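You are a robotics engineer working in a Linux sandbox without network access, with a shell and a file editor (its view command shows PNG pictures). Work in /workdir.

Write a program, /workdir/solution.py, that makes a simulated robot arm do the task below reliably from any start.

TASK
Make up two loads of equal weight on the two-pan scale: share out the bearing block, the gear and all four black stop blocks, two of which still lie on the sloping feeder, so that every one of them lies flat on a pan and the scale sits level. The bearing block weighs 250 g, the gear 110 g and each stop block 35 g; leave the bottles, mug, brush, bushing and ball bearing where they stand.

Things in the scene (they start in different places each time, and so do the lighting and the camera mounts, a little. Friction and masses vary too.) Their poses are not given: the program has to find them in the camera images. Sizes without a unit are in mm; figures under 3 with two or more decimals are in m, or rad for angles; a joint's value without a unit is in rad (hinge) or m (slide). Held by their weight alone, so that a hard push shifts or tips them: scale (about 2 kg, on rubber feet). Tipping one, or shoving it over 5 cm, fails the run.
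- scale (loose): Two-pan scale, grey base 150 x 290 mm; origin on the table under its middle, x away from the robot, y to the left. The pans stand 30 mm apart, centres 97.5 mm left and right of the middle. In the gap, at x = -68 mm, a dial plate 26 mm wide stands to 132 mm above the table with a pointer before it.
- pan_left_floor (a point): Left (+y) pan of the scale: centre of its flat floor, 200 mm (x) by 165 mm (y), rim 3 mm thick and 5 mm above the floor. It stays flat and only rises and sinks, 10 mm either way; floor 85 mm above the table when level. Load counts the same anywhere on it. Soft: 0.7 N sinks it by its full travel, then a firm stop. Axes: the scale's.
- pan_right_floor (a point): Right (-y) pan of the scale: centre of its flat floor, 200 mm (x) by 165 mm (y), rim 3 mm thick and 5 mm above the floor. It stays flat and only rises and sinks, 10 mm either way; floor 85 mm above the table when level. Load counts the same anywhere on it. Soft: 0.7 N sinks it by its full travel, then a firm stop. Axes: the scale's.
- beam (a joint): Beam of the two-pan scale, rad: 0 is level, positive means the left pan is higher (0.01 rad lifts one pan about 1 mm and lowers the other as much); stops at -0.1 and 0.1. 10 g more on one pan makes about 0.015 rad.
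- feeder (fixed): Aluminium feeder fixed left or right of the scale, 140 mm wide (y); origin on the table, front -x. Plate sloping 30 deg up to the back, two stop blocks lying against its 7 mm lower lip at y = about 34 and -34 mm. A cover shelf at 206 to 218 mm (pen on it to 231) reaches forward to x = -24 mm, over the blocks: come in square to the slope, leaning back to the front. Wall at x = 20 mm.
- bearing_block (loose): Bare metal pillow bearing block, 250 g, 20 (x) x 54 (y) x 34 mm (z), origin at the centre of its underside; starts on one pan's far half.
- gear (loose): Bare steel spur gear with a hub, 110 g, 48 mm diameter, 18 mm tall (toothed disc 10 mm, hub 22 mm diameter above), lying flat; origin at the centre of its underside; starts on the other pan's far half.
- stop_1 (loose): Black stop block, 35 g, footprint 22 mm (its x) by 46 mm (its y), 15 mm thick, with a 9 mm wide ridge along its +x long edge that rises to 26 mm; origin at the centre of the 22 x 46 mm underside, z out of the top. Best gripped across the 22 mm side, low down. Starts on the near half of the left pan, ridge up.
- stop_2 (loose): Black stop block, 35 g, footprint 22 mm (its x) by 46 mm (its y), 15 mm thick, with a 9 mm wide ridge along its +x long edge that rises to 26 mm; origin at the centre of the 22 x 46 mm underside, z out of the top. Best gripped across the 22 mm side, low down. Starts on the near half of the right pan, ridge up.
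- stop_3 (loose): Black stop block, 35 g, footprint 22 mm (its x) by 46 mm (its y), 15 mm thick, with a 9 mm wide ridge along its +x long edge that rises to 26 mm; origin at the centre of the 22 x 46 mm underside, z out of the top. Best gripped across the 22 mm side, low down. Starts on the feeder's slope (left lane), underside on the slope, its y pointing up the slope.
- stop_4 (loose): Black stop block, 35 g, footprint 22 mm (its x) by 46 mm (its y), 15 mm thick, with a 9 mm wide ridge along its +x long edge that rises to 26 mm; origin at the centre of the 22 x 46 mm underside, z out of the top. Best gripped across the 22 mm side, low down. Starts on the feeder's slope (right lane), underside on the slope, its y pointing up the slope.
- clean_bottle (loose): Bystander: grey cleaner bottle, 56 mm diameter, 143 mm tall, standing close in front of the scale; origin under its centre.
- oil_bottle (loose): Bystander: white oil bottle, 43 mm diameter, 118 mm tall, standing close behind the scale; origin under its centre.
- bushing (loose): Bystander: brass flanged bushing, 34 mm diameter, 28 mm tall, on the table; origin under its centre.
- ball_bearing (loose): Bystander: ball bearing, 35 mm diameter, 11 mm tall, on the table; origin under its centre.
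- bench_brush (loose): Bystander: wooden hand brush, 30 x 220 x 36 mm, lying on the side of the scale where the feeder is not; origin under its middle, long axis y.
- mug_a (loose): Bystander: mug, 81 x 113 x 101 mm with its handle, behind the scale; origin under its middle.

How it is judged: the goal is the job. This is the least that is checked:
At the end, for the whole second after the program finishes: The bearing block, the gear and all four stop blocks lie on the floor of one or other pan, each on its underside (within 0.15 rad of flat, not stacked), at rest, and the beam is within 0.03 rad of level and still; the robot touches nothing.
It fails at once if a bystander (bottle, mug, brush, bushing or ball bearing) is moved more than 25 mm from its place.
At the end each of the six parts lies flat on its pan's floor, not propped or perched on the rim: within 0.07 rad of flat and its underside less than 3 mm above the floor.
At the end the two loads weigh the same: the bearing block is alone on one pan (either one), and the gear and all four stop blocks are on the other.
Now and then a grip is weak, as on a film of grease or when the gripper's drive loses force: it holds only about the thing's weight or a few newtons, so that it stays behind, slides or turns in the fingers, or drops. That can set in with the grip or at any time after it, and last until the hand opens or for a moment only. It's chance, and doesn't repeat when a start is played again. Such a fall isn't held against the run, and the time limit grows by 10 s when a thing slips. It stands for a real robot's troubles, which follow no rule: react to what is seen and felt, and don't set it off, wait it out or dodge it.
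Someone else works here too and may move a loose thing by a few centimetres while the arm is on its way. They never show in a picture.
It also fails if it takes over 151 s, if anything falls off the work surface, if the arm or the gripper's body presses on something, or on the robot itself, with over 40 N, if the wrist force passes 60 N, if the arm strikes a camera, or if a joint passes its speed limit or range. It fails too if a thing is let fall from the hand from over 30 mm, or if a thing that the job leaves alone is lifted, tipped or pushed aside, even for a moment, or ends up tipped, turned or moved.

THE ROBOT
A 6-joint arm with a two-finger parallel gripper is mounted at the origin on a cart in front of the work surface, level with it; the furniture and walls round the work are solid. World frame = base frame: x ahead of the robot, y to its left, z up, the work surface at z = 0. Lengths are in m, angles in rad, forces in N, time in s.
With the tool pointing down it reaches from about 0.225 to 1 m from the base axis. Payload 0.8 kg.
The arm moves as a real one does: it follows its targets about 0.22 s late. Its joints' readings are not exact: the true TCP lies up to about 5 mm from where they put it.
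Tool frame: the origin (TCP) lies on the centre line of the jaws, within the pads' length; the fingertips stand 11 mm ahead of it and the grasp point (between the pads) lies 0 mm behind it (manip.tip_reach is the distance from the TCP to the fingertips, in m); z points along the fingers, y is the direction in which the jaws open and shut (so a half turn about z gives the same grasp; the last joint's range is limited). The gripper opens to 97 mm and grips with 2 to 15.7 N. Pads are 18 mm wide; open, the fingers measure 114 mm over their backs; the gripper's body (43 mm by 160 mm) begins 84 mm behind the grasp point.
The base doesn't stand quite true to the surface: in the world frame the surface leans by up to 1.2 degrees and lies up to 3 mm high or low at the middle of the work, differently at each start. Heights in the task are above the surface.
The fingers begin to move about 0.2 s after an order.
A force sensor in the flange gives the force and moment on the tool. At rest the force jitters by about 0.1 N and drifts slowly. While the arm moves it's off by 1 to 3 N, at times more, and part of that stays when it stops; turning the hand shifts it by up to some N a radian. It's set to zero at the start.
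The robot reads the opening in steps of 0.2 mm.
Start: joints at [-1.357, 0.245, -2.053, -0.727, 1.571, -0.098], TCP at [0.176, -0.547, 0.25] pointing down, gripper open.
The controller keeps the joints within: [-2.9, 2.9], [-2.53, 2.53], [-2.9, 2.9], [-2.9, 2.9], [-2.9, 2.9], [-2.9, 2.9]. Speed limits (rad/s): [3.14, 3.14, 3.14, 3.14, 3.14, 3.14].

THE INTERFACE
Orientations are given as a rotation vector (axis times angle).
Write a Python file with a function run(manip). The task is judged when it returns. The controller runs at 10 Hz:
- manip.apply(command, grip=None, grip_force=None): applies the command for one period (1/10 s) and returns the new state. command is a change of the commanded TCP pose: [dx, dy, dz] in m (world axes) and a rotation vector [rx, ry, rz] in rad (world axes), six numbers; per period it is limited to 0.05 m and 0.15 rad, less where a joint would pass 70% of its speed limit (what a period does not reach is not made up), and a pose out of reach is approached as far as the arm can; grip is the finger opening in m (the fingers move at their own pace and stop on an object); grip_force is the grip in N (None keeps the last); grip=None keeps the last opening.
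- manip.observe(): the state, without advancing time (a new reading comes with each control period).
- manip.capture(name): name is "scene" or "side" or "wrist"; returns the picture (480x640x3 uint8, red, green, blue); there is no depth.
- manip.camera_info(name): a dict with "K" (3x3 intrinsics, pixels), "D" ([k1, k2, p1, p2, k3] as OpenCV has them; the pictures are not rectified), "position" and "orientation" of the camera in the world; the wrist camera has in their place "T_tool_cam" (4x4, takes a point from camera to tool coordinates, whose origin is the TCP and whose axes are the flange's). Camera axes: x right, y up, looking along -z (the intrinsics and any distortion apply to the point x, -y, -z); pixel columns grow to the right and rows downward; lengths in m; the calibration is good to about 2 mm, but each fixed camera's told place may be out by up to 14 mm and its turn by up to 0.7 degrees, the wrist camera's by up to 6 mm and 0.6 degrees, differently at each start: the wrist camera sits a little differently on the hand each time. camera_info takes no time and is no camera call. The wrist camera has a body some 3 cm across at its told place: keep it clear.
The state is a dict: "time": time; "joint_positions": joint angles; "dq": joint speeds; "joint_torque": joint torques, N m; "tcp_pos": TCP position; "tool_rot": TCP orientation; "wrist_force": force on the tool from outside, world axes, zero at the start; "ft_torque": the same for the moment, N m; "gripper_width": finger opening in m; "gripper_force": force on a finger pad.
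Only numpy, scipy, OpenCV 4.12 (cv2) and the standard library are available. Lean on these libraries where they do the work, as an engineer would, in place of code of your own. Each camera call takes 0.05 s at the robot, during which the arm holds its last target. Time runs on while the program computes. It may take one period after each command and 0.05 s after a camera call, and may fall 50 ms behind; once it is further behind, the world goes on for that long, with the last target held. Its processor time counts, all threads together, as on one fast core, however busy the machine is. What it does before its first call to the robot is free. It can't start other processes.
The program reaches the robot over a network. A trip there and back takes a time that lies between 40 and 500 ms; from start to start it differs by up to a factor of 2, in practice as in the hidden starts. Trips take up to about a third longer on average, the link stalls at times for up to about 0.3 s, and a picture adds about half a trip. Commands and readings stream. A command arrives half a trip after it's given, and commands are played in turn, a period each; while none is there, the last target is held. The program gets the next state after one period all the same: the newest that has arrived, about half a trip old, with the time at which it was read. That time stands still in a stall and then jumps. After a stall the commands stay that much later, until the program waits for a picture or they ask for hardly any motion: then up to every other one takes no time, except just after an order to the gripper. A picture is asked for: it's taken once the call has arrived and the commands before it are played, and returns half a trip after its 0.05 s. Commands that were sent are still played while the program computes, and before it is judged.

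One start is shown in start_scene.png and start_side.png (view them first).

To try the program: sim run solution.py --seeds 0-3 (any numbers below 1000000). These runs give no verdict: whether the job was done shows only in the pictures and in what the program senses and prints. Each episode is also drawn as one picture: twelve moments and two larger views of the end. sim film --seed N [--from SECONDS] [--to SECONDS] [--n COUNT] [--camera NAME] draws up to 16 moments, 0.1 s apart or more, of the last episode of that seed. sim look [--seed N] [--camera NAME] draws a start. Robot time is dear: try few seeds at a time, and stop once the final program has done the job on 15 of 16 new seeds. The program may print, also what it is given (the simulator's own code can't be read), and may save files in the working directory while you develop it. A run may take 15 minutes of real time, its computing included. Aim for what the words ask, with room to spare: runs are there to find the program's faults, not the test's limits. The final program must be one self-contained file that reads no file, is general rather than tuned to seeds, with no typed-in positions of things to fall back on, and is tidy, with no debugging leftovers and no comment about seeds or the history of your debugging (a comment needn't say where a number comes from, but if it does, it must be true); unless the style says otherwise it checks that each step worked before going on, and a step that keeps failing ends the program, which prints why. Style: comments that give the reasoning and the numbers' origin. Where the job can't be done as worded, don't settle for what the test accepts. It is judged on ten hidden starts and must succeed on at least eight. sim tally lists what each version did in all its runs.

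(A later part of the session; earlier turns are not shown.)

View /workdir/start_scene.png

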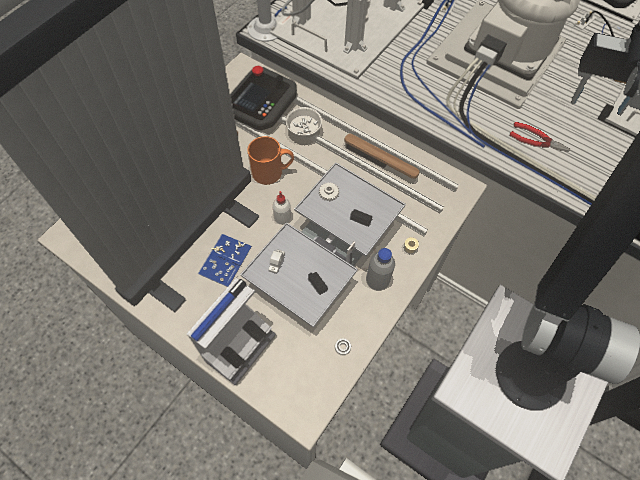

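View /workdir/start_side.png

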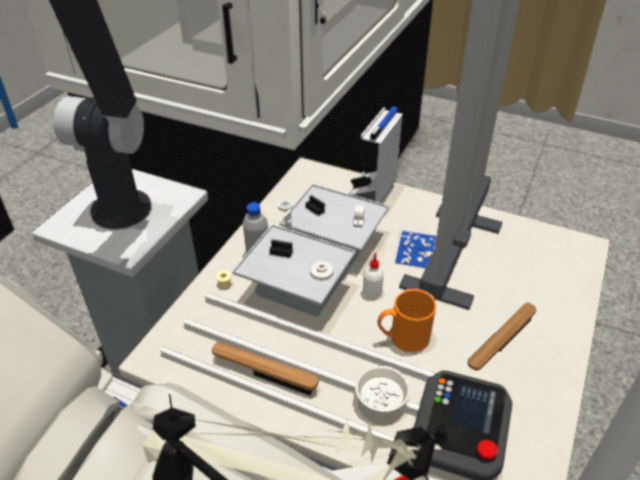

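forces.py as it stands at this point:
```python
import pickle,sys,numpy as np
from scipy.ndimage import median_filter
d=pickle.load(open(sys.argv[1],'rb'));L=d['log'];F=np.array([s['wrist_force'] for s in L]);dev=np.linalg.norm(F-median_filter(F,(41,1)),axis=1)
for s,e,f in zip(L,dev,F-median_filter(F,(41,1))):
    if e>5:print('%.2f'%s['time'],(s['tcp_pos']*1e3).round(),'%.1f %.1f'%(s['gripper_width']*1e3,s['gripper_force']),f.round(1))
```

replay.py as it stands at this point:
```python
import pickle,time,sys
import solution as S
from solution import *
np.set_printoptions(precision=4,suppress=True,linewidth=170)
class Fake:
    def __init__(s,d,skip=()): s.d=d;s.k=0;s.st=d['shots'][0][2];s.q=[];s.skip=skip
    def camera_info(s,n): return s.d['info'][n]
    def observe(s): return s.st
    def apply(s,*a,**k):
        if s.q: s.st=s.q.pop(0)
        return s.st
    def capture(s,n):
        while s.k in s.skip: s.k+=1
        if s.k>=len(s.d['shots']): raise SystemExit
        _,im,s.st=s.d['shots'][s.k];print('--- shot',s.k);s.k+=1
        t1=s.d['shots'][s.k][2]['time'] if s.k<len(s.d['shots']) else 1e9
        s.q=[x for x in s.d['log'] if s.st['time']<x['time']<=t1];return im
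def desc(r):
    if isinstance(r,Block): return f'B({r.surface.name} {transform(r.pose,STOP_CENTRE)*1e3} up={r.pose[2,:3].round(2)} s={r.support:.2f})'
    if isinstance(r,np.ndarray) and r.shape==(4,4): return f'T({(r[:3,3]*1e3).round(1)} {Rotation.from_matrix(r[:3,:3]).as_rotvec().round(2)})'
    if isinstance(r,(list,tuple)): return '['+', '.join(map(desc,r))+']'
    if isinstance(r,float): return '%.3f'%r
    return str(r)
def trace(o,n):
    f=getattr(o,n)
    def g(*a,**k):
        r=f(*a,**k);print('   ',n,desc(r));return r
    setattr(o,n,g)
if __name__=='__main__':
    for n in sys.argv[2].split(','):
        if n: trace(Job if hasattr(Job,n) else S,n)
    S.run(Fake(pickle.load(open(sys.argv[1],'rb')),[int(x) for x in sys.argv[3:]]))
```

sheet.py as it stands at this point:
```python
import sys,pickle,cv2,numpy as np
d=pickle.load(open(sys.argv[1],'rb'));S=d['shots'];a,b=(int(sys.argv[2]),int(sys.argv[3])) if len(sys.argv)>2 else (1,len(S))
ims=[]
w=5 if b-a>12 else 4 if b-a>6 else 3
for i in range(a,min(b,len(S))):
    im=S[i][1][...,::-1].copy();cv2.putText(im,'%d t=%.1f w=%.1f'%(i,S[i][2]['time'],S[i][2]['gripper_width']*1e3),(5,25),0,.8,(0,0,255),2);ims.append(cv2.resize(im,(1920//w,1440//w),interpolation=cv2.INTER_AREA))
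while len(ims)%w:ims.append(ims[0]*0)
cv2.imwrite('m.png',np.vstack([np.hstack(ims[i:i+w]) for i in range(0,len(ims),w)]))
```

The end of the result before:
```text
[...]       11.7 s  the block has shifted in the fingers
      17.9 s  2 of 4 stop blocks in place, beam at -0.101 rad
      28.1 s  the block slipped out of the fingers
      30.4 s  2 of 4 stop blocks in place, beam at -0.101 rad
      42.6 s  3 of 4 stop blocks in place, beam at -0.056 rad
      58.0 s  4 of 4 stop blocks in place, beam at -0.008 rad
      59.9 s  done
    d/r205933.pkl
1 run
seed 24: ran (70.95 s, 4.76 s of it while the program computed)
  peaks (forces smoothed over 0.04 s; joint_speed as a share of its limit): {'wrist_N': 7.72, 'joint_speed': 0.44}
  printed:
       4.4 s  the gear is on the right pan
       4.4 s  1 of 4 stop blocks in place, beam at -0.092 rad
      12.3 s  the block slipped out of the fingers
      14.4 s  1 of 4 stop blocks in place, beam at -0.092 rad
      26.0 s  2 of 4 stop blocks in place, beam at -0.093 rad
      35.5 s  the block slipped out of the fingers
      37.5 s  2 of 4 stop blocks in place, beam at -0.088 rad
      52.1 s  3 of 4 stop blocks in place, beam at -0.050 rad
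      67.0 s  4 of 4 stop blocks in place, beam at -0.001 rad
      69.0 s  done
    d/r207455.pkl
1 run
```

```bash
cd /workdir; python3 forces.py d/r207455.pkl; python3 replay.py d/r205933.pkl look_in_hand,fit_block | sed -n '/shot 3/,/shot 5/p' | cut -c1-120; python3 - <<'E'
import pickle,glob
for f in glob.glob('d/r*.pkl'):
  L=pickle.load(open(f,'rb'))['log'];t0=None;ev=[]
  for s in L:
    held=.02<s['gripper_width']<.0235 and s['gripper_force']>.1
    if held and t0 is None:t0=s['time']
    if s['gripper_width']>.03 or s['gripper_width']<.004:t0=None
    if held and s['gripper_force']<10: ev.append((round(s['time']-t0,1),round(s['gripper_force'],1)))
  if ev:print(f,ev[:2],len(ev))
E
python3 sheet.py d/r205933.pkl 2 5; sed -n '1,/^# -* the arm/p' solution.py
```

View /workdir/m.png

```bash
cd /workdir; sed -n '/moving about/,/- planning/p' solution.py; awk 'length>115' solution.py; python3 -m pyflakes solution.py
```

```text
10.01 [473. 109.  92.] 22.0 15.0 [2.6 0.5 5.8]
19.00 [529.  42.  91.] 22.0 18.0 [-2.8 -1.1  6.7]
19.11 [529.  42.  92.] 22.0 18.1 [-2.8 -0.7  6.7]
19.21 [529.  42.  92.] 22.0 5.4 [-0.1 -0.2  5. ]
19.30 [529.  42.  92.] 22.0 2.9 [-0.2 -0.3  5. ]
19.46 [529.  42.  92.] 22.0 2.8 [-0.5 -0.3  5.2]
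19.68 [529.  42.  92.] 22.0 2.8 [-0.1 -0.1  5.1]
19.79 [529.  42.  92.] 22.0 2.9 [ 0.  -0.4  5.6]
--- shot 3
    fit_block [T([556.  -25.9 111.1] [-0.    0.01  1.48]), 0.000]
    fit_block [T([556.  -25.9 111.1] [-0.    0.01  1.48]), 0.000]
    fit_block [T([564.2 -32.1 109.9] [-0.38 -0.35  1.45]), 0.640]
    fit_block [T([548.9 -25.2 112.7] [0.35 0.34 1.45]), 0.000]
    fit_block [T([570.  -27.1 118.3] [-0.77 -0.69  1.36]), 0.000]
    fit_block [T([542.2 -24.6 118.5] [0.77 0.72 1.35]), 0.000]
    fit_block [T([573.1 -27.3 126.5] [-1.18 -1.07  1.19]), 0.000]
    fit_block [T([539.2 -24.2 126.8] [1.18 1.09 1.17]), 0.000]
    fit_block [T([560.7 -31.9 101.4] [-0.02  0.01  1.48]), 0.977]
    look_in_hand T([ 5.   7.  26.8] [ 2.21 -2.21  0.  ])
  11.7 s  the block has shifted in the fingers
    fit_block [T([513.3 -62.   96.7] [-0.    0.01  1.48]), 0.993]
--- shot 4
    fit_block [T([549.1 -27.7 114.1] [-0.    0.01  1.48]), 0.977]
    look_in_hand T([ 5.1  7.  26.8] [ 2.21 -2.21  0.  ])
    fit_block [T([513.5 -61.5  96.6] [-0.01  0.01  1.48]), 0.993]
--- shot 5
d/r208218.pkl [(0.0, 1.3), (0.1, 6.3)] 8
d/r199431.pkl [(0.0, 0.8)] 1
d/r211291.pkl [(3.9, 2.3), (0.5, 3.0)] 6
d/r207455.pkl [(0.2, 5.4), (0.3, 2.9)] 7
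d/r246894.pkl [(0.2, 5.5), (0.2, 5.3)] 36
d/r204723.pkl [(1.8, 4.7)] 1
d/r233706.pkl [(0.9, 3.4), (0.0, 8.5)] 2
d/r236499.pkl [(0.4, 8.4), (0.4, 8.4)] 53
d/r205933.pkl [(0.2, 1.3), (0.3, 0.9)] 14
d/r222964.pkl [(6.5, 2.2)] 1
d/r222293.pkl [(4.3, 3.0)] 1
d/r215382.pkl [(0.0, 1.4)] 1
d/r225025.pkl [(0.0, 0.5)] 1
d/r220371.pkl [(0.0, 1.7)] 1
d/r196458.pkl [(0.2, 1.9), (0.3, 1.6)] 27
d/r210735.pkl [(0.2, 8.3), (0.3, 6.9)] 32
d/r229546.pkl [(0.0, 2.1)] 1
d/r261106.pkl [(0.2, 9.5), (0.3, 9.4)] 43
d/r237765.pkl [(0.2, 2.3), (0.3, 1.9)] 11
"""Share six parts out over a two-pan scale so that it sits level.

250 g = 110 g + 4 x 35 g is the only equal split, so the bearing block and the gear stay
where they are and every stop block that is not lying flat on the gear's pan is taken there.

The program works in rounds: survey the scale, pick one block that is not yet in place, set
it down on a free spot.  Each round starts from new pictures, so a block that slipped, fell
or was moved by someone is just the subject of a later round.

Poses come from fitting 3-D models to edges in the wrist camera's pictures; the scene camera
only says where to look.  Lengths are in m, poses are 4 x 4 matrices.  Sizes are the task's
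unless marked "measured", which means measured in wrist pictures of the cell.
"""
import contextlib
import itertools
from collections import namedtuple

import cv2
import numpy as np
from numpy.linalg import inv, norm
from scipy.ndimage import map_coordinates
from scipy.optimize import least_squares
from scipy.spatial.transform import Rotation

cv2.setNumThreads(1)    # processor time counts for all threads together

MM = 1e-3
DEG = np.pi / 180
UP = np.array([0.0, 0.0, 1.0])


class Failure(Exception):
    """A step did not work; the next round may try again."""


# ---------------------------------------------------------------------------- geometry

def pose(position=(0, 0, 0), rotvec=(0, 0, 0)):
    T = np.eye(4)
    T[:3, :3] = cv2.Rodrigues(np.asarray(rotvec, float))[0]
    T[:3, 3] = position
    return T


def transform(T, points):
    """Points moved by one pose, or by each of a stack of poses."""
    points = np.asarray(points, float)
    moved = np.atleast_2d(points) @ np.swapaxes(T[..., :3, :3], -1, -2) + T[..., None, :3, 3]
    return moved[..., 0, :] if points.ndim == 1 else moved


def grid(*axes):
    return np.array(list(itertools.product(*axes)), float)


def heading_of(T):
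    return np.arctan2(T[1, 0], T[0, 0])


def turn_between(A, B):
    return Rotation.from_matrix(A[:3, :3].T @ B[:3, :3]).magnitude()


# ---------------------------------------------------------------------------- the things

PAN_HALF = np.array([100, 82.5]) * MM
PAN_Y, PAN_LEVEL, PAN_TRAVEL = 97.5 * MM, 85 * MM, 10 * MM
RIM_WIDTH, RIM_HEIGHT = 3 * MM, 5 * MM
BEAM_STOP, BEAM_PER_GRAM = 0.1, 0.0015
BEARING_GRAMS, GEAR_GRAMS, STOP_GRAMS, STOP_COUNT = 250, 110, 35, 4
LEFT, RIGHT = 1, -1

# In the feeder's frame (measured): the slope, with its origin midway between the two
# blocks' origins, and the middle of the blue part of the pen.
SLOPE = pose([-29 * MM, 0, 60 * MM], [0, -30 * DEG, 0])
PEN_CENTRE = np.array([-1, 17, 225]) * MM
PEN_SIZE = np.array([14, 105]) * MM
LANE_SPACING = 68 * MM


def stop_solid(x_low, height, chamfer):
    """Corners of one convex part of a stop block, with the measured chamfers.

    Without them a block looks 3 % too small, which would put it 6 mm too far away."""
    half_x, half_y, end, corner = 10.6, 22.6, 2.2, 1.3
    x_low = max(x_low, -half_x)
    points = []
    for s in (1, -1):
        points += [(x_low, s * (half_y - end), height),
                   (half_x - chamfer, s * (half_y - end), height)]
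        for x, inward, top in ((x_low, 1, height), (half_x, -1, height - chamfer)):
            points += [(x, s * (half_y - corner), z) for z in (0.2, top)]
            points += [(x + inward * corner, s * half_y, z) for z in (0.2, height - end)]
    return np.array(points) * MM


STOP_SOLIDS = [stop_solid(-11, 15, 0), stop_solid(2, 26, 2.5)]      # body, ridge
STOP_CORNERS = np.vstack([grid([-11, 11], [-23, 23], [0, 15]),
                          grid([2, 11], [-23, 23], [26])]) * MM
STOP_SKIN = np.vstack([grid([-11, 0, 11], [-23, -8, 8, 23], [0, 15]),
                       grid([2, 11], [-23, 0, 23], [26])]) * MM
STOP_CENTRE = np.array([1.5, 0, 10.5]) * MM      # centroid of the L-shaped section


def resting(rotvec):
    """A stop block turned by rotvec, lying on z = 0 with its centroid over the origin."""
    T = pose(rotvec=rotvec)
    T[:2, 3] = -transform(T, STOP_CENTRE)[:2]
    T[2, 3] = -transform(T, STOP_CORNERS)[:, 2].min()
    return T


# The ways a block can lie, best first: upright, on either side, on either end, and upside
# down (leaning on the ridge and the body's edge, or on the ridge alone).
RESTS = [resting(np.array(r) * DEG) for r in
         ([0, 0, 0], [0, 90, 0], [0, -90, 0], [90, 0, 0], [-90, 0, 0], [0, -140, 0], [0, 180, 0])]

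# A flat patch that a block may lie on: frame with z along its normal, half extents.
Surface = namedtuple("Surface", "name frame half")
# A block as seen; support is the share of its outline that has an edge under it.
Block = namedtuple("Block", "pose support surface")


def pan_frame(scale, beam, side):
    return scale @ pose([0, side * PAN_Y, PAN_LEVEL + side * PAN_TRAVEL * beam / BEAM_STOP])


# ---------------------------------------------------------------------------- pictures

FLIP = np.diag([1.0, -1, -1, 1])      # the interface's camera axes -> OpenCV's


def sample(image, uv):
    return map_coordinates(image, [uv[..., 1], uv[..., 0]], order=1, mode="nearest")


class View:
    """An undistorted picture with its camera's pose."""

    def __init__(self, picture, info, camera):
        self.K, self.camera = info["K"], camera
        maps = cv2.initUndistortRectifyMap(self.K, info["D"], None, self.K,
                                           picture.shape[1::-1], cv2.CV_32FC1)
        self.rgb = cv2.remap(picture, *maps, cv2.INTER_LINEAR,
                             borderMode=cv2.BORDER_REPLICATE).astype(np.float32)
        red, green, blue = cv2.split(self.rgb)
        self.grey = (red + green + blue) / 3
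        self.log_grey = np.log(self.grey + 20)
        # Blueness hardly changes in shadow.  The pans are bluer than the table and than
        # the bare metal parts, and the finger pads much bluer still.
        self.blueness = cv2.GaussianBlur((blue - red) / (blue + red + 20), (0, 0), 0.7)
        self.hidden = np.pad(np.zeros(np.subtract(self.grey.shape, 20), np.uint8), 10,
                             constant_values=1)

    def project(self, points):
        h = transform(inv(self.camera), points) @ self.K.T
        return h[..., :2] / h[..., 2:]

    def hit(self, uv, frame, height=0.0):
        """Where a pixel's ray meets the plane z = height of a frame, in that frame."""
        T = inv(frame) @ self.camera
        ray = T[:3, :3] @ inv(self.K) @ [uv[0], uv[1], 1]
        return T[:3, 3] + ray * (height - T[2, 3]) / ray[2]

    def paint(self, mask, solids, margin):
        for solid in solids:
            hull = cv2.convexHull(self.project(solid).round().astype(np.int32))
            cv2.fillConvexPoly(mask, hull, 1)
            cv2.polylines(mask, [hull], True, 1, 2 * margin)

    def covered(self, blocks, margin):
        """Mask of what is hidden by the hand or by the given blocks."""
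        mask = self.hidden.copy()
        self.paint(mask, [transform(b.pose, solid) for b in blocks for solid in STOP_SOLIDS], margin)
        return mask

    def sees(self, points):
        return sample(self.hidden, self.project(points).round()) == 0

    def top_view(self, image, frame, half, step):
        """The image laid out on a frame's xy plane: rows along x, columns along y."""
        nx, ny = np.round(np.asarray(half) / step).astype(int)
        x, y = np.mgrid[-nx:nx + 1, -ny:ny + 1] * step
        uv = self.project(transform(frame, np.c_[x.ravel(), y.ravel(), 0 * x.ravel()]))
        return cv2.remap(image, uv.reshape(*x.shape, 2).astype(np.float32), None,
                         cv2.INTER_LINEAR, borderMode=cv2.BORDER_REPLICATE)


def match_shape(top, step, shape, half, yaws):
    """Best place for a pattern in a top view: (score, pose in the top view's frame).

    shape(x, y) is 1 where the picture should be high, -1 where low and 0 elsewhere; the
    score is the mean of the first part less the mean of the second."""
    nx, ny = np.round(np.asarray(half) / step).astype(int)
    x, y = np.mgrid[-nx:nx + 1, -ny:ny + 1] * step
    best = (-np.inf, None)
    for yaw in yaws:
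        c, s = np.cos(yaw), np.sin(yaw)
        sign = shape(c * x + s * y, c * y - s * x)
        weights = (sign > 0) / np.sum(sign > 0) - (sign < 0) / np.sum(sign < 0)
        scores = cv2.matchTemplate(top.astype(np.float32), weights.astype(np.float32), cv2.TM_CCORR)
        _, score, _, (col, row) = cv2.minMaxLoc(scores)
        if score > best[0]:
            offset = (np.array([row, col]) - np.array(scores.shape) // 2) * step
            best = (score, pose([*offset, 0], yaw * UP))
    return best


def ringed(distance, gap, width):
    """Pattern for match_shape from a signed distance: the inside against a ring round it."""
    return (distance < 0) * 1.0 - ((distance > gap) & (distance < gap + width))


def box_distance(x, y, half):
    return np.maximum(abs(x) - half[0], abs(y) - half[1])


# ---------------------------------------------------------------------------- edge fitting

# Model points that should lie on edges.  pixels(x) projects them for the parameters x, and
# the image should rise by more than `rise` along their normals.
Edges = namedtuple("Edges", "pixels normals image rise fine_image", defaults=[None])


def find_edges(image, uv, normals, reach):
    """The steepest rise within reach pixels along each normal: (place, rise over 2 pixels)."""
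    t = np.arange(-reach - 1, reach + 1.01, 0.5)
    profile = sample(image, uv[:, None] + t[:, None] * normals[:, None])
    rise, t = profile[:, 4:] - profile[:, :-4], t[2:-2]
    peak = np.clip(np.argmax(rise * np.exp(-0.5 * (t / reach) ** 2), axis=1), 1, len(t) - 2)
    a, b, c = (rise[np.arange(len(uv)), peak + k] for k in (-1, 0, 1))
    between = np.clip((a - c) / np.minimum(2 * (a - 2 * b + c), -1e-6), -1, 1)
    return uv + (t[peak] + 0.5 * between)[:, None] * normals, b


def fit_edges(model, sigma, reaches):
    """Pull model(x), a list of Edges, onto the picture, from x = 0 with a prior of sigma.

    Returns x and the support: the share of model points that end on an edge."""
    x, sigma = np.zeros(len(sigma)), np.asarray(sigma)
    for reach in reaches:
        matches, total = [], 0
        for edges in model(x):
            found, rise = find_edges(edges.image, edges.pixels(x), edges.normals, reach)
            if edges.fine_image is not None:
                found, _ = find_edges(edges.fine_image, found + 0.5 * edges.normals, edges.normals, 2)
            matches.append((edges, found, rise > edges.rise))
            total += len(found)
        if sum(strong.sum() for _, _, strong in matches) < 12:
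            return x, 0.0

        def misses(x):
            return np.concatenate([np.sum((e.pixels(x) - found) * e.normals, axis=1)[strong]
                                   for e, found, strong in matches])

        def residuals(x):
            # Large misses count only linearly, as they are mostly wrong edges.  The prior
            # counts threefold because neighbouring edge points share their errors.
            miss = misses(x)
            return np.r_[miss / (1 + (miss / 0.7) ** 2) ** 0.25, 3 * x / sigma]

        x = least_squares(residuals, x, x_scale="jac", max_nfev=5).x
    return x, np.sum(abs(misses(x)) < 1.2) / total


def outline(project, solids):
    """Points every 3 pixels round the silhouette of convex solids, and outward normals."""
    corners = [project(solid).astype(np.float32) for solid in solids]
    rings = [cv2.convexHull(uv, returnPoints=False)[:, 0] for uv in corners]
    points, normals = [], []
    for k, (solid, uv, ring) in enumerate(zip(solids, corners, rings)):
        others = [corners[j][rings[j]] for j in range(len(solids)) if j != k]
        for a, b in zip(ring, np.roll(ring, -1)):
            along = uv[b] - uv[a]
            length = float(norm(along))
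            if length < 5:
                continue
            normal = np.array([along[1], -along[0]]) / length
            for t in np.linspace(2 / length, 1 - 2 / length, int(length / 3)):
                outside = tuple(map(float, uv[a] + t * along + normal))
                if all(cv2.pointPolygonTest(other, outside, False) < 0 for other in others):
                    points.append(solid[a] + t * (solid[b] - solid[a]))
                    normals.append(normal)
    return np.reshape(points, (-1, 3)), np.reshape(normals, (-1, 2))


def calibrate_camera(picture, info, opening):
    """The wrist camera's true pose on the hand, from where the two pads show.

    The told pose may be 6 mm out, more than the fingertips' clearance above a pan."""
    told = info["T_tool_cam"] @ FLIP
    view = View(picture, info, told)

    def shift(x):
        return told @ pose(x[:3], x[3:]) @ inv(told)

    def model(x):
        sets = []
        for side in (1, -1):
            # The blue part of a pad (measured).
            pad = grid([-8.4, 8.4], side * (opening / 2 / MM + np.array([0.1, 2.95])), [-39.2, 10.5]) * MM
            points, normals = outline(lambda p: view.project(transform(inv(shift(x)), p)), [pad])
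            sets.append(Edges(lambda x, p=points: view.project(transform(inv(shift(x)), p)),
                              normals, -view.blueness, 0.03))
        return sets

    x, support = fit_edges(model, [0.03] * 3 + [0.7 * DEG] * 3, (25, 15, 8, 4, 2))
    if support < 0.5:
        raise Failure("the finger pads were not found in the wrist picture")
    return shift(x) @ told


def search_scale(view, around, span):
    """Rough pose of the scale within span of a frame: two blue pans on a warmer table."""
    step, half = 4 * MM, np.array([0.18, 0.23])
    top = view.top_view(view.blueness, around @ pose([0, 0, PAN_LEVEL + RIM_HEIGHT]), half + span, step)
    top = np.clip(top, *np.percentile(top, [10, 80]))      # vivid things must not outvote grey pans

    def pans(x, y):
        sign = ringed(box_distance(x, abs(y) - PAN_Y, PAN_HALF), 0, 25 * MM)
        return sign * (abs(y) > PAN_Y - PAN_HALF[1])

    return around @ match_shape(top, step, pans, half, np.arange(-24, 25, 2) * DEG)[1]


def search_feeder(view, scale):
    """Rough pose of the feeder, from the blue pen on its shelf, on either side of the scale."""
    step, half = 2 * MM, np.array([0.05, 0.08])
    red, green, blue = cv2.split(view.rgb)
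    vivid = np.clip((blue - np.maximum(red, green)) / (blue + 20) / 0.25, 0, 1)
    found = []
    for side in (LEFT, RIGHT):
        frame = pose(scale[:3, 3] + [0, side * 0.3, PEN_CENTRE[2]])
        top = view.top_view(vivid, frame, half + [0.13, 0.1], step)
        score, pen = match_shape(top, step, lambda x, y: ringed(box_distance(x, y, PEN_SIZE / 2), 0, 12 * MM),
                                 half, np.arange(-24, 25, 2) * DEG)
        found.append((score, frame @ pen @ pose(-PEN_CENTRE)))
    score, feeder = max(found, key=lambda f: f[0])
    if score < 0.35:
        raise Failure("the feeder was not found in the scene picture")
    return feeder


def fit_scale(view, scale, beam, sigma, reaches):
    """Refine the scale's pose and beam angle on the pans' rims: (scale, beam, support)."""
    pivot = pose([0, 0, PAN_LEVEL])

    def state(x):
        return scale @ pivot @ pose(x[:3], x[3:6]) @ inv(pivot), beam + x[6]

    def model(x):
        sets = []
        for side in (LEFT, RIGHT):
            frame = pan_frame(*state(x), side)
            eye = transform(inv(frame), view.camera[:3, 3])
            lines = {"colour": [], "inner": [], "outer": []}
            for axis, sign in itertools.product((0, 1), (1, -1)):
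                out, along = sign * np.eye(3)[axis], np.eye(3)[1 - axis]
                rim = (np.linspace(-0.93, 0.93, 24)[:, None] * PAN_HALF[1 - axis] * along
                       + PAN_HALF[axis] * out + RIM_HEIGHT * UP)
                # Upright walls are darker than the rim's top.  Seen from within, the inner
                # wall shows and the rim ends against the table; from without, the outer wall.
                if eye @ out < PAN_HALF[axis]:
                    kinds = [("inner", rim - RIM_WIDTH * out)]
                    if not (axis == 1 and sign == -side):
                        kinds.append(("colour", rim))
                else:
                    kinds = [("outer", rim)]
                for kind, points in kinds:
                    a, b, c = view.project(transform(frame, [points[0], points[-1], points[0] + 0.01 * out]))
                    normal = np.array([b[1] - a[1], a[0] - b[0]]) / norm(b - a)
                    normal *= np.sign(normal @ (c - a)) * (1 if kind == "inner" else -1)
                    lines[kind] += [np.r_[p, normal] for p in points[view.sees(transform(frame, points))]]
            for kind, rows in lines.items():
                if rows:
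                    rows = np.array(rows)
                    image, rise = (view.blueness, 0.005) if kind == "colour" else (view.log_grey, 0.04)
                    sets.append(Edges(lambda x, p=rows[:, :3], s=side:
                                      view.project(transform(pan_frame(*state(x), s), p)),
                                      rows[:, 3:], image, rise))
        return sets

    x, support = fit_edges(model, sigma, reaches)
    return (*state(x), support)


def find_metal(view, pan, blocks, gear):
    """The gear, or else the bearing block, on a pan: (score, pose).

    Bare metal is warmer in hue than the pan, is brighter, and has fine edges of its own.
    Each of these fails in some light or shadow, so all three are added up."""
    step, border = 1.5 * MM, 30
    frame = pan @ pose([0, 0, 10 * MM])
    half = PAN_HALF - 9 * MM
    covered, grey, blueness = (view.top_view(image, frame, half, step)
                               for image in (view.covered(blocks, 8), view.grey, view.blueness))
    free = covered == 0
    if free.mean() < 0.1:
        return 0.0, pan
    grey = cv2.GaussianBlur(grey, (0, 0), 0.8)
    warmth = np.median(blueness[free]) - blueness
    shine = grey / np.percentile(grey[free], 80) - 1
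    texture = cv2.blur(abs(np.log((cv2.medianBlur(grey, 5) + 20) / (grey + 20))), (3, 3))
    metal = (np.clip(warmth / 0.03, -0.5, 1) + np.clip(shine / 0.08, 0, 1) + np.clip(texture / 0.02, 0, 1)) / 3
    plain = np.median(metal[free])
    metal = np.pad(np.where(free, metal, plain), border, constant_values=plain)
    if gear:
        score, T = match_shape(metal, step, lambda x, y: ringed(np.hypot(x, y) - 24 * MM, 2 * MM, 8 * MM),
                               [border * step] * 2, [0])
    else:
        score, T = match_shape(metal, step,
                               lambda x, y: ringed(box_distance(x, y, [10 * MM, 27 * MM]), 2 * MM, 8 * MM),
                               [border * step] * 2, np.arange(0, 180, 10) * DEG)
    return score, pan @ T


# Priors for fit_block: shifts and turns in the frame of what carries the block.
LYING_FLAT = [0.05, 0.05, 1 * MM, 0.005, 0.005, 2]
LYING_CLOSE_UP = [0.05, 0.05, 6 * MM, 0.02, 0.02, 2]
LYING_ANYHOW = [0.05, 0.05, 0.015, 0.6, 0.6, 2]
AS_GRIPPED = [0.01, 0.004, 0.001, 0.01, 0.01, 0.03]
BETWEEN_PADS = [0.03, 0.004, 0.015, 0.03, 1, 0.03]


def fit_block(view, guess, axes, sigma, reaches=(7, 4, 2, 2)):
    """Refine a stop block's pose on its dark silhouette: (pose, support)."""
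    frame = axes.copy()
    frame[:3, 3] = transform(guess, STOP_CENTRE)
    local = inv(frame) @ guess

    def place(x):
        return frame @ pose(x[:3], x[3:]) @ local

    def model(x):
        points, normals = outline(lambda p: view.project(transform(place(x), p)), STOP_SOLIDS)
        seen = view.sees(transform(place(x), points))
        if seen.sum() < 0.4 * len(seen):
            return []
        # The logarithm prefers the block's edge to its shadow's, but is biased to the
        # dark side, so the place is then taken from the plain grey values.
        return [Edges(lambda x: view.project(transform(place(x), points[seen])),
                      normals[seen], view.log_grey, 0.13, view.grey)]

    x, support = fit_edges(model, sigma, reaches)
    return place(x), support


FAN = np.array([[np.cos(a), np.sin(a)] for a in np.arange(24) * 15 * DEG])
LIES = np.array([pose(rotvec=yaw * UP) @ rest for rest in RESTS for yaw in np.arange(36) * 10 * DEG])
LIE_CORNERS = transform(LIES, np.vstack(STOP_SOLIDS))


def dark_blobs(view, surfaces, known):
    """Block-sized dark patches, with the poses that would give such a patch.

    A glint can make a block nearly as bright as a shadow, so several thresholds are tried.
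    Returns (misfit, surface, poses) for each patch, best first."""
    taken = view.covered(known, 1)
    blobs = []
    for level in np.percentile(view.grey[::4, ::4], 75) * np.array([0.14, 0.22, 0.3, 0.38, 0.46, 0.56, 0.68]):
        mask = ((view.grey < level) & (taken == 0)).astype(np.uint8)
        mask = cv2.morphologyEx(mask, cv2.MORPH_OPEN, cv2.getStructuringElement(cv2.MORPH_ELLIPSE, (7, 7)))
        for contour in cv2.findContours(mask, cv2.RETR_LIST, cv2.CHAIN_APPROX_SIMPLE)[0]:
            area = -cv2.contourArea(contour, oriented=True)      # holes come out negative
            if area < 250 or area < 0.75 * cv2.contourArea(cv2.convexHull(contour)):
                continue
            uv = np.array(cv2.minAreaRect(contour)[0])
            surface = next((s for s in surfaces
                            if np.all(abs(view.hit(uv, s.frame, 0.012)[:2]) < s.half + 6 * MM)), None)
            if surface is None:
                continue
            frame = surface.frame @ pose(view.hit(uv, surface.frame, 0.012) * [1, 1, 0])
            pixel = transform(inv(view.camera), frame[:3, 3])[2] / view.K[0, 0]
            if not 400 < area * (pixel / MM) ** 2 < 2600:
                continue
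            # Compare how far patch and model reach in each direction, less a common shift.
            corners = view.project(transform(frame, LIE_CORNERS.reshape(-1, 3))).reshape(len(LIES), -1, 2)
            gap = (contour[:, 0] @ FAN.T).max(axis=0) + 1 - (corners @ FAN.T).max(axis=1)
            shift = gap @ FAN * 2 / len(FAN)
            misfit = (np.sqrt(np.mean((gap - shift @ FAN.T) ** 2, axis=1)) * pixel).reshape(len(RESTS), -1)
            dips = np.flatnonzero((misfit <= np.roll(misfit, 1, 1)) & (misfit <= np.roll(misfit, -1, 1)))
            misfit[0] -= 0.6 * MM      # upright is much the likeliest
            order = dips[np.argsort(misfit.flat[dips])]
            if misfit.flat[order[0]] < 3 * MM:
                poses = [surface.frame @ pose(view.hit(uv + shift[i], surface.frame, 0.012) * [1, 1, 0]) @ LIES[i]
                         for i in order[:8]]
                blobs.append((misfit.flat[order[0]], surface, poses))
    return sorted(blobs, key=lambda blob: blob[0])


SURE, LIKELY = 0.85, 0.7      # support of a block that lies as supposed / that is a block at all


def apart(A, B):
    return norm(transform(A, STOP_CENTRE) - transform(B, STOP_CENTRE))


def is_upright(block, within=0.2):
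    return block.pose[:3, 2] @ block.surface.frame[:3, 2] > np.cos(within)


def merit(block):
    """Support, but none for a fit that has sunk into its surface or left it sideways.
    Upright wins a close contest: only a fall leaves a block any other way."""
    corners = transform(inv(block.surface.frame) @ block.pose, STOP_CORNERS)
    if corners[:, 2].min() < -15 * MM or np.any(abs(corners[:, :2].mean(axis=0)) > block.surface.half + 3 * MM):
        return 0.0
    return block.support + 0.06 * is_upright(block)


def best_fit(view, guesses, surface, sigma):
    """The guess that fits best; stops early at an upright one that leaves no doubt."""
    fits = []
    for guess in guesses:
        fits.append(Block(*fit_block(view, guess, surface.frame, sigma), surface))
        if fits[-1].support > 0.95 and is_upright(fits[-1]):
            break
    return max(fits, key=merit)


def darkest_box(view, surface, known):
    """Poses of an upright block on the patch that is darkest against its own surroundings."""
    step, half = 2 * MM, np.array([0.034, 0.034])
    top, covered = (view.top_view(image, surface.frame @ pose([0, 0, 15 * MM]), surface.half, step)
                    for image in (view.log_grey, view.covered(known, 4)))
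    darkness = np.pad(np.where(covered, 0, np.median(top) - top), 12)
    score, T = match_shape(darkness, step,
                           lambda x, y: ringed(box_distance(x, y, [11 * MM, 23 * MM]), 2 * MM, 6 * MM),
                           half, np.arange(0, 180, 15) * DEG)
    return [surface.frame @ T @ pose(rotvec=UP * turn) for turn in (0, np.pi)] if score > 0.2 else []


def find_blocks(view, surfaces, known, sigma):
    """The stop blocks on the surfaces, other than the known ones."""
    blocks, tried = [], []

    def accept(block, support):
        new = min(merit(block), block.support) > support and all(
            apart(block.pose, b.pose) > 15 * MM for b in [*known, *blocks])
        if new:
            blocks.append(block)
        return new

    for _, surface, guesses in dark_blobs(view, surfaces, known):
        if (all(apart(guesses[0], b.pose) > 15 * MM for b in blocks)
                and sum(apart(guesses[0], T) < 15 * MM for T in tried) < 2):
            tried.append(guesses[0])
            accept(best_fit(view, guesses[:4], surface, sigma), LIKELY)
    # A smear on the lens can grey a block so that no threshold parts it from its neighbourhood.
    for surface in surfaces:
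        while surface.name != "table":
            guesses = [fit_block(view, T, surface.frame, LYING_FLAT, (12,))[0]
                       for T in darkest_box(view, surface, [*known, *blocks])]
            if not guesses or not accept(best_fit(view, guesses, surface, sigma), SURE):
                break
    return blocks


# ---------------------------------------------------------------------------- the arm
```

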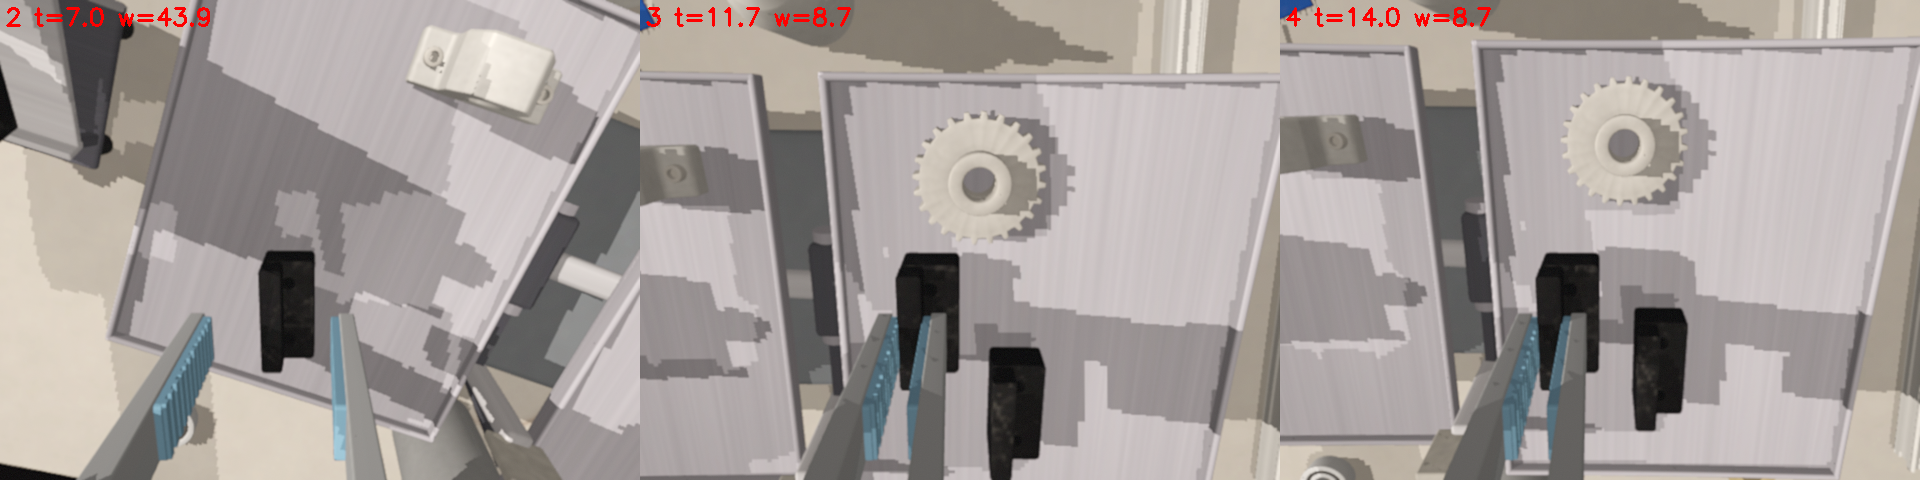

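```text
    # ------------------------------------------------------------------ moving about

    def route(self, start, goal):
        """Legs of the lowest free way between two poses: a block that slips then falls least."""
        skin = self.arm.skin(self.arm.opening or self.arm.width, self.arm.held)
        obstacles = self.parts(margin=8) + self.fixtures() + [(T, h, m + 10 * MM) for T, h, m in self.floors()]
        at_start, at_goal = clearance([start, goal], skin, obstacles) - 2 * MM
        if clearance(goal, skin, self.fixtures())[0] < -5 * MM:
            raise Failure("there is no room for the hand")
        a, b = hand_coordinates(start), hand_coordinates(goal)
        speed = Arm.FAST if self.arm.held is None else Arm.CARRY
        for height in np.r_[-1, np.arange(min(a[2], b[2]), 0.36, 0.01)]:
            up, over = a.copy(), b.copy()
            up[2], over[2] = max(a[2], height), max(b[2], height)
            sideways = np.r_[up[0], over[1:]]      # leaves the feeder's shelf to one side first
            forwards = np.r_[over[0], up[1], over[2:]]
            for knots in ([a, up, over, b], [a, up, sideways, over, b], [a, up, forwards, over, b]):
                path = np.vstack([np.linspace(p, q, 2 + int(norm((q - p) * [1, 1, 1, .15, .15, .15]) / 0.015))
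                                  for p, q in zip(knots, knots[1:])])
                # The ends may lie within the margins, and so may the way right above them.
                from_start, to_goal = (norm(path[:, :2] - end[:2], axis=1) for end in (a, b))
                needed = np.minimum(0, np.minimum(at_start + 0.3 * from_start, at_goal + 0.3 * to_goal))
                if np.all(clearance(hand_poses(path), skin, obstacles) > needed):
                    return [(T, speed) for T in hand_poses(knots[1:])]
        raise Failure("there is no free way for the hand")

    def travel(self, goal):
        self.arm.move(*self.route(self.arm.pose, goal))

    def vantage(self, position, heading):
        """A pose to look straight down from, raised until the hand is clear of everything."""
        poses = hand_poses([[*position[:2], z, heading, 0, 0] for z in np.arange(position[2], 0.36, 0.01)])
        clear = clearance(poses, self.arm.skin(0.07), self.fixtures()) > 5 * MM
        return poses[np.argmax(clear) if clear.any() else -1]

    def sidestep(self):
        """After a failure, look from a little to one side: glints and shadows then fall elsewhere."""
        return (0, 0.02, -0.02)[self.failures % 3]

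    def survey_pose(self):
        # 20 mm short of the middle and 19 mm aside centre the off-axis camera on the pans.
        position = transform(self.scale, [-0.02, 0.019 + self.sidestep(), SURVEY_HEIGHT])
        return hand_poses([*position, heading_of(self.scale), 0, 0])[0]

    # ------------------------------------------------------------------ looking

    def get_bearings(self):
        """Find the scale and the feeder, calibrate the wrist camera, and choose the pan."""
        manip, arm = self.arm.manip, self.arm
        info = manip.camera_info("scene")
        scene = View(manip.capture("scene"), info, pose(info["position"], info["orientation"]) @ FLIP)
        # The search covers the middle of the arm's reach (0.225 to 1 m) straight ahead.
        rough = self.scale = search_scale(scene, pose([0.6, 0, 0]), np.array([0.2, 0.2]))
        self.feeder = search_feeder(scene, rough)
        above = arm.pose.copy()
        above[2, 3] = SURVEY_HEIGHT
        arm.move((above, Arm.FAST), (self.survey_pose(), Arm.FAST))
        picture = arm.picture()
        arm.mount = calibrate_camera(picture, arm.info, arm.width)
        view = arm.look(picture)
        self.locate_scale(view)
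        # The scene camera's error is much the same at the feeder as at the scale.
        self.feeder = shifted(self.feeder, self.scale[:3, 3] - rough[:3, 3])
        # At the start the bearing block's pan is 140 g the heavier and sits on its stop.
        if abs(self.beam) < BEAM_STOP / 2:
            raise Failure("cannot tell which pan carries the bearing block")
        self.target = LEFT if self.beam > 0 else RIGHT
        self.say(f"the gear is on the {'left' if self.target == LEFT else 'right'} pan")
        self.locate_parts(view)

    def locate_scale(self, view):
        """Fit the scale from scratch, since it is loose too and the beam may have swung."""
        sigma = [0.05, 0.05, 0.01, 0.02, 0.02, 0.5, 0.5]
        rough = search_scale(view, pose(self.scale[:3, 3] * [1, 1, 0]), np.array([0.06, 0.06]))
        best = max((fit_scale(view, rough, beam, sigma, (12, 6, 3, 2))
                    for beam in (-0.75 * BEAM_STOP, 0, 0.75 * BEAM_STOP)), key=lambda fit: fit[2])
        if best[2] < 0.55:
            raise Failure("the scale's pans were not found")
        self.set_scale(*best[:2])

    def locate_parts(self, view):
        # Known blocks are looked for first: that tells apart blocks that have come to touch.
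        known = []
        for old in self.blocks:
            block = best_fit(view, [old.pose], old.surface, LYING_FLAT)
            if block.support > SURE and all(apart(block.pose, b.pose) > 15 * MM for b in known):
                known.append(block)
        self.blocks = known + find_blocks(view, self.pans(), known, LYING_FLAT)
        for pan in self.pans():
            score, self.metal[pan.name] = find_metal(view, pan.frame, self.blocks, pan.name == self.target)
            if score < 0.07:
                raise Failure("the gear or the bearing block is not on its pan")

    def survey(self):
        self.travel(self.survey_pose())
        view = self.arm.look()
        self.hide_load(view)
        self.locate_scale(view)
        self.locate_parts(view)

    def hide_load(self, view):
        if self.arm.held is not None:
            view.paint(view.hidden, [transform(self.arm.pose @ self.arm.held, STOP_CORNERS)], 6)

    def look_off_the_pans(self, hand):
        self.travel(hand)
        view = self.arm.look()
        blocks = find_blocks(view, self.surfaces(), self.blocks, LYING_CLOSE_UP)
        # The feeder's dark base can pass for a block, so keep only as many as are missing.
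        blocks = sorted((b for b in blocks if b.surface.name in ("feeder", "table")), key=merit, reverse=True)
        self.elsewhere = blocks[:max(STOP_COUNT - len(self.blocks), 1)]

    def look_at_feeder(self):
        # Leaning back 40 degrees, 0.1 m off the slope, the camera sees in under the shelf.
        tilted = pose(SLOPE[:3, 3], [0, -40 * DEG, 0]) @ pose([0.01, 0.019 + self.sidestep(), 0.12], [np.pi, 0, 0])
        self.look_off_the_pans(self.feeder @ tilted)
        lanes = [b.pose for b in self.elsewhere if b.surface.name == "feeder" and is_upright(b)]
        if not self.feeder_fitted and len(lanes) == 2 and abs(apart(*lanes) - LANE_SPACING) < 10 * MM:
            # Both blocks lie against the lip, which fixes the feeder better than the pen does.
            left, right = sorted((T[:3, 3] for T in lanes), key=lambda p: -p[1])
            yaw = np.arctan2(right[0] - left[0], left[1] - right[1])
            self.feeder = pose((left + right) / 2, yaw * UP) @ pose(-SLOPE[:3, 3])
            self.feeder_fitted = True

    def search_table(self):
        """Look for a fallen block below the way from the feeder to the pans."""
        side = np.sign(self.feeder[1, 3] - self.scale[1, 3])
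        for x, y in ((-0.12, 0.26), (-0.02, 0.21), (-0.15, 0.05)):
            position = transform(self.scale, [x, side * y, SURVEY_HEIGHT - 0.04])
            self.look_off_the_pans(self.vantage(position, heading_of(self.scale)))
            if self.elsewhere:
                return

    def next_block(self):
        """A block that is not yet in place and can be gripped, or else one that is in its way."""
        astray = [b for b in self.blocks if not self.in_place(b)]
        if not astray:
            self.look_at_feeder()
            if not self.elsewhere:
                self.search_table()
            # Clear sightings first, and of these the nearest, so none is carried over another.
            astray = sorted(self.elsewhere,
                            key=lambda b: (b.support < SURE, norm(b.pose[:2, 3] - self.scale[:2, 3])))
        if not astray:
            raise Failure("a stop block is nowhere to be seen")
        neighbours = sorted((b for b in self.blocks if 15 * MM < apart(b.pose, astray[0].pose) < 60 * MM),
                            key=lambda b: apart(b.pose, astray[0].pose))
        for block in astray + neighbours:
            with contextlib.suppress(Failure):
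                self.plan_grasp(block)
                return block
        raise Failure("there is no room to grip the block")

    def look_again(self, block, earlier, view):
        """The block's pose from close by, wherever it is now.

        Earlier views only help to judge how it lies: they carry other errors of the arm."""
        surface = block.surface
        guess, _ = fit_block(view, block.pose, surface.frame, LYING_FLAT, (22, 12))
        fits = [Block(*fit_block(view, guess, surface.frame, LYING_CLOSE_UP), surface)]
        if fits[0].support < 0.92 or not is_upright(fits[0]):
            others = [b for b in self.blocks + self.elsewhere if apart(b.pose, block.pose) > 15 * MM]
            guesses = [(surface, [guess])] + [(s, poses) for _, s, poses in dark_blobs(view, self.surfaces(), others)
                                              if apart(poses[0], block.pose) < 70 * MM][:1]
            for sigma in (LYING_CLOSE_UP, LYING_ANYHOW):      # it may lean on the rim or on a part
                fits += [Block(*fit_block(view, T, s.frame, sigma), s) for s, poses in guesses for T in poses]
                if max(map(merit, fits)) > SURE:
                    break
        fits = [fit for fit in sorted(fits, key=merit, reverse=True)[:4] if merit(fit) > LIKELY]
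        if not fits:
            raise Failure("the block is no longer where it was")
        best = max(fits, key=lambda fit: merit(fit) + sum(
            fit_block(v, fit.pose, fit.surface.frame, LYING_CLOSE_UP, (16, 8, 4, 2))[1] for v in earlier))
        self.forget(block)
        (self.blocks if best.surface.name in (LEFT, RIGHT) else self.elsewhere).append(best)
        return best

    def forget(self, block):
        self.blocks = [b for b in self.blocks if b is not block]
        self.elsewhere = [b for b in self.elsewhere if b is not block]

    def look_in_hand(self, view):
        """The block's pose in the hand; with a weak grip it slides or turns between the pads."""
        hand, held = self.arm.pose, self.arm.held
        # A silhouette can fit several poses, so a change must fit clearly better than none.
        best, support = fit_block(view, hand @ held, hand, AS_GRIPPED, (6, 3, 2))
        for slide, turn in itertools.product((0, 8 * MM), np.array([0, 25, -25, 55, -55, 85, -85]) * DEG):
            if support > SURE:
                break
            guess = hand @ pose([0, 0, slide], [0, turn, 0]) @ held
            T, s = fit_block(view, guess, hand, BETWEEN_PADS, (16, 8, 4, 2))
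            if s > support + 0.1:
                best, support = T, s
        return inv(hand) @ best if support > LIKELY else held

    def pan_unchanged(self, view, side):
        """Are the scale and those parts on one pan that show still where they were?

        Also refits the scale: from close by, the arm's and the camera's errors of some
        5 mm are those that count for setting the block down."""
        # Sideways first: with all unknowns free at once, the fit can seize the wrong rim edge.
        scale, _, _ = fit_scale(view, self.scale, self.beam, [0.02, 0.02] + [1e-4] * 5, (20, 10))
        scale, beam, support = fit_scale(view, scale, self.beam,
                                         [0.02, 0.02, 0.005, 0.01, 0.01, 0.05, 0.005], (7, 4, 2))
        if support < 0.5 or norm(scale[:3, 3] - self.scale[:3, 3]) > 12 * MM:
            return False
        self.set_scale(scale, beam)
        for block in self.blocks:
            if block.surface.name == side and view.sees(transform(block.pose, STOP_SKIN)).mean() > 0.8:
                now, support = fit_block(view, block.pose, block.surface.frame, LYING_CLOSE_UP, (12, 6, 3, 2))
                if support < 0.5 or apart(now, block.pose) > 8 * MM:
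                    return False
        gear = self.metal[self.target]
        if side == self.target and view.sees(transform(gear, grid([-0.02, 0, 0.02], [-0.02, 0, 0.02], [0.01]))).all():
            _, now = find_metal(view, self.pan(side).frame, self.blocks, gear=True)
            return norm(now[:2, 3] - gear[:2, 3]) < 8 * MM
        return True

    # ------------------------------------------------------------------ planning
            guesses = [(surface, [guess])] + [(s, poses) for _, s, poses in dark_blobs(view, self.surfaces(), others)
        if side == self.target and view.sees(transform(gear, grid([-0.02, 0, 0.02], [-0.02, 0, 0.02], [0.01]))).all():
        arm.move((shifted(hand, UP * LAST_LOOK * 0.8), Arm.GENTLE), (shifted(hand, UP * 7 * MM * firm), Arm.GENTLE))
```

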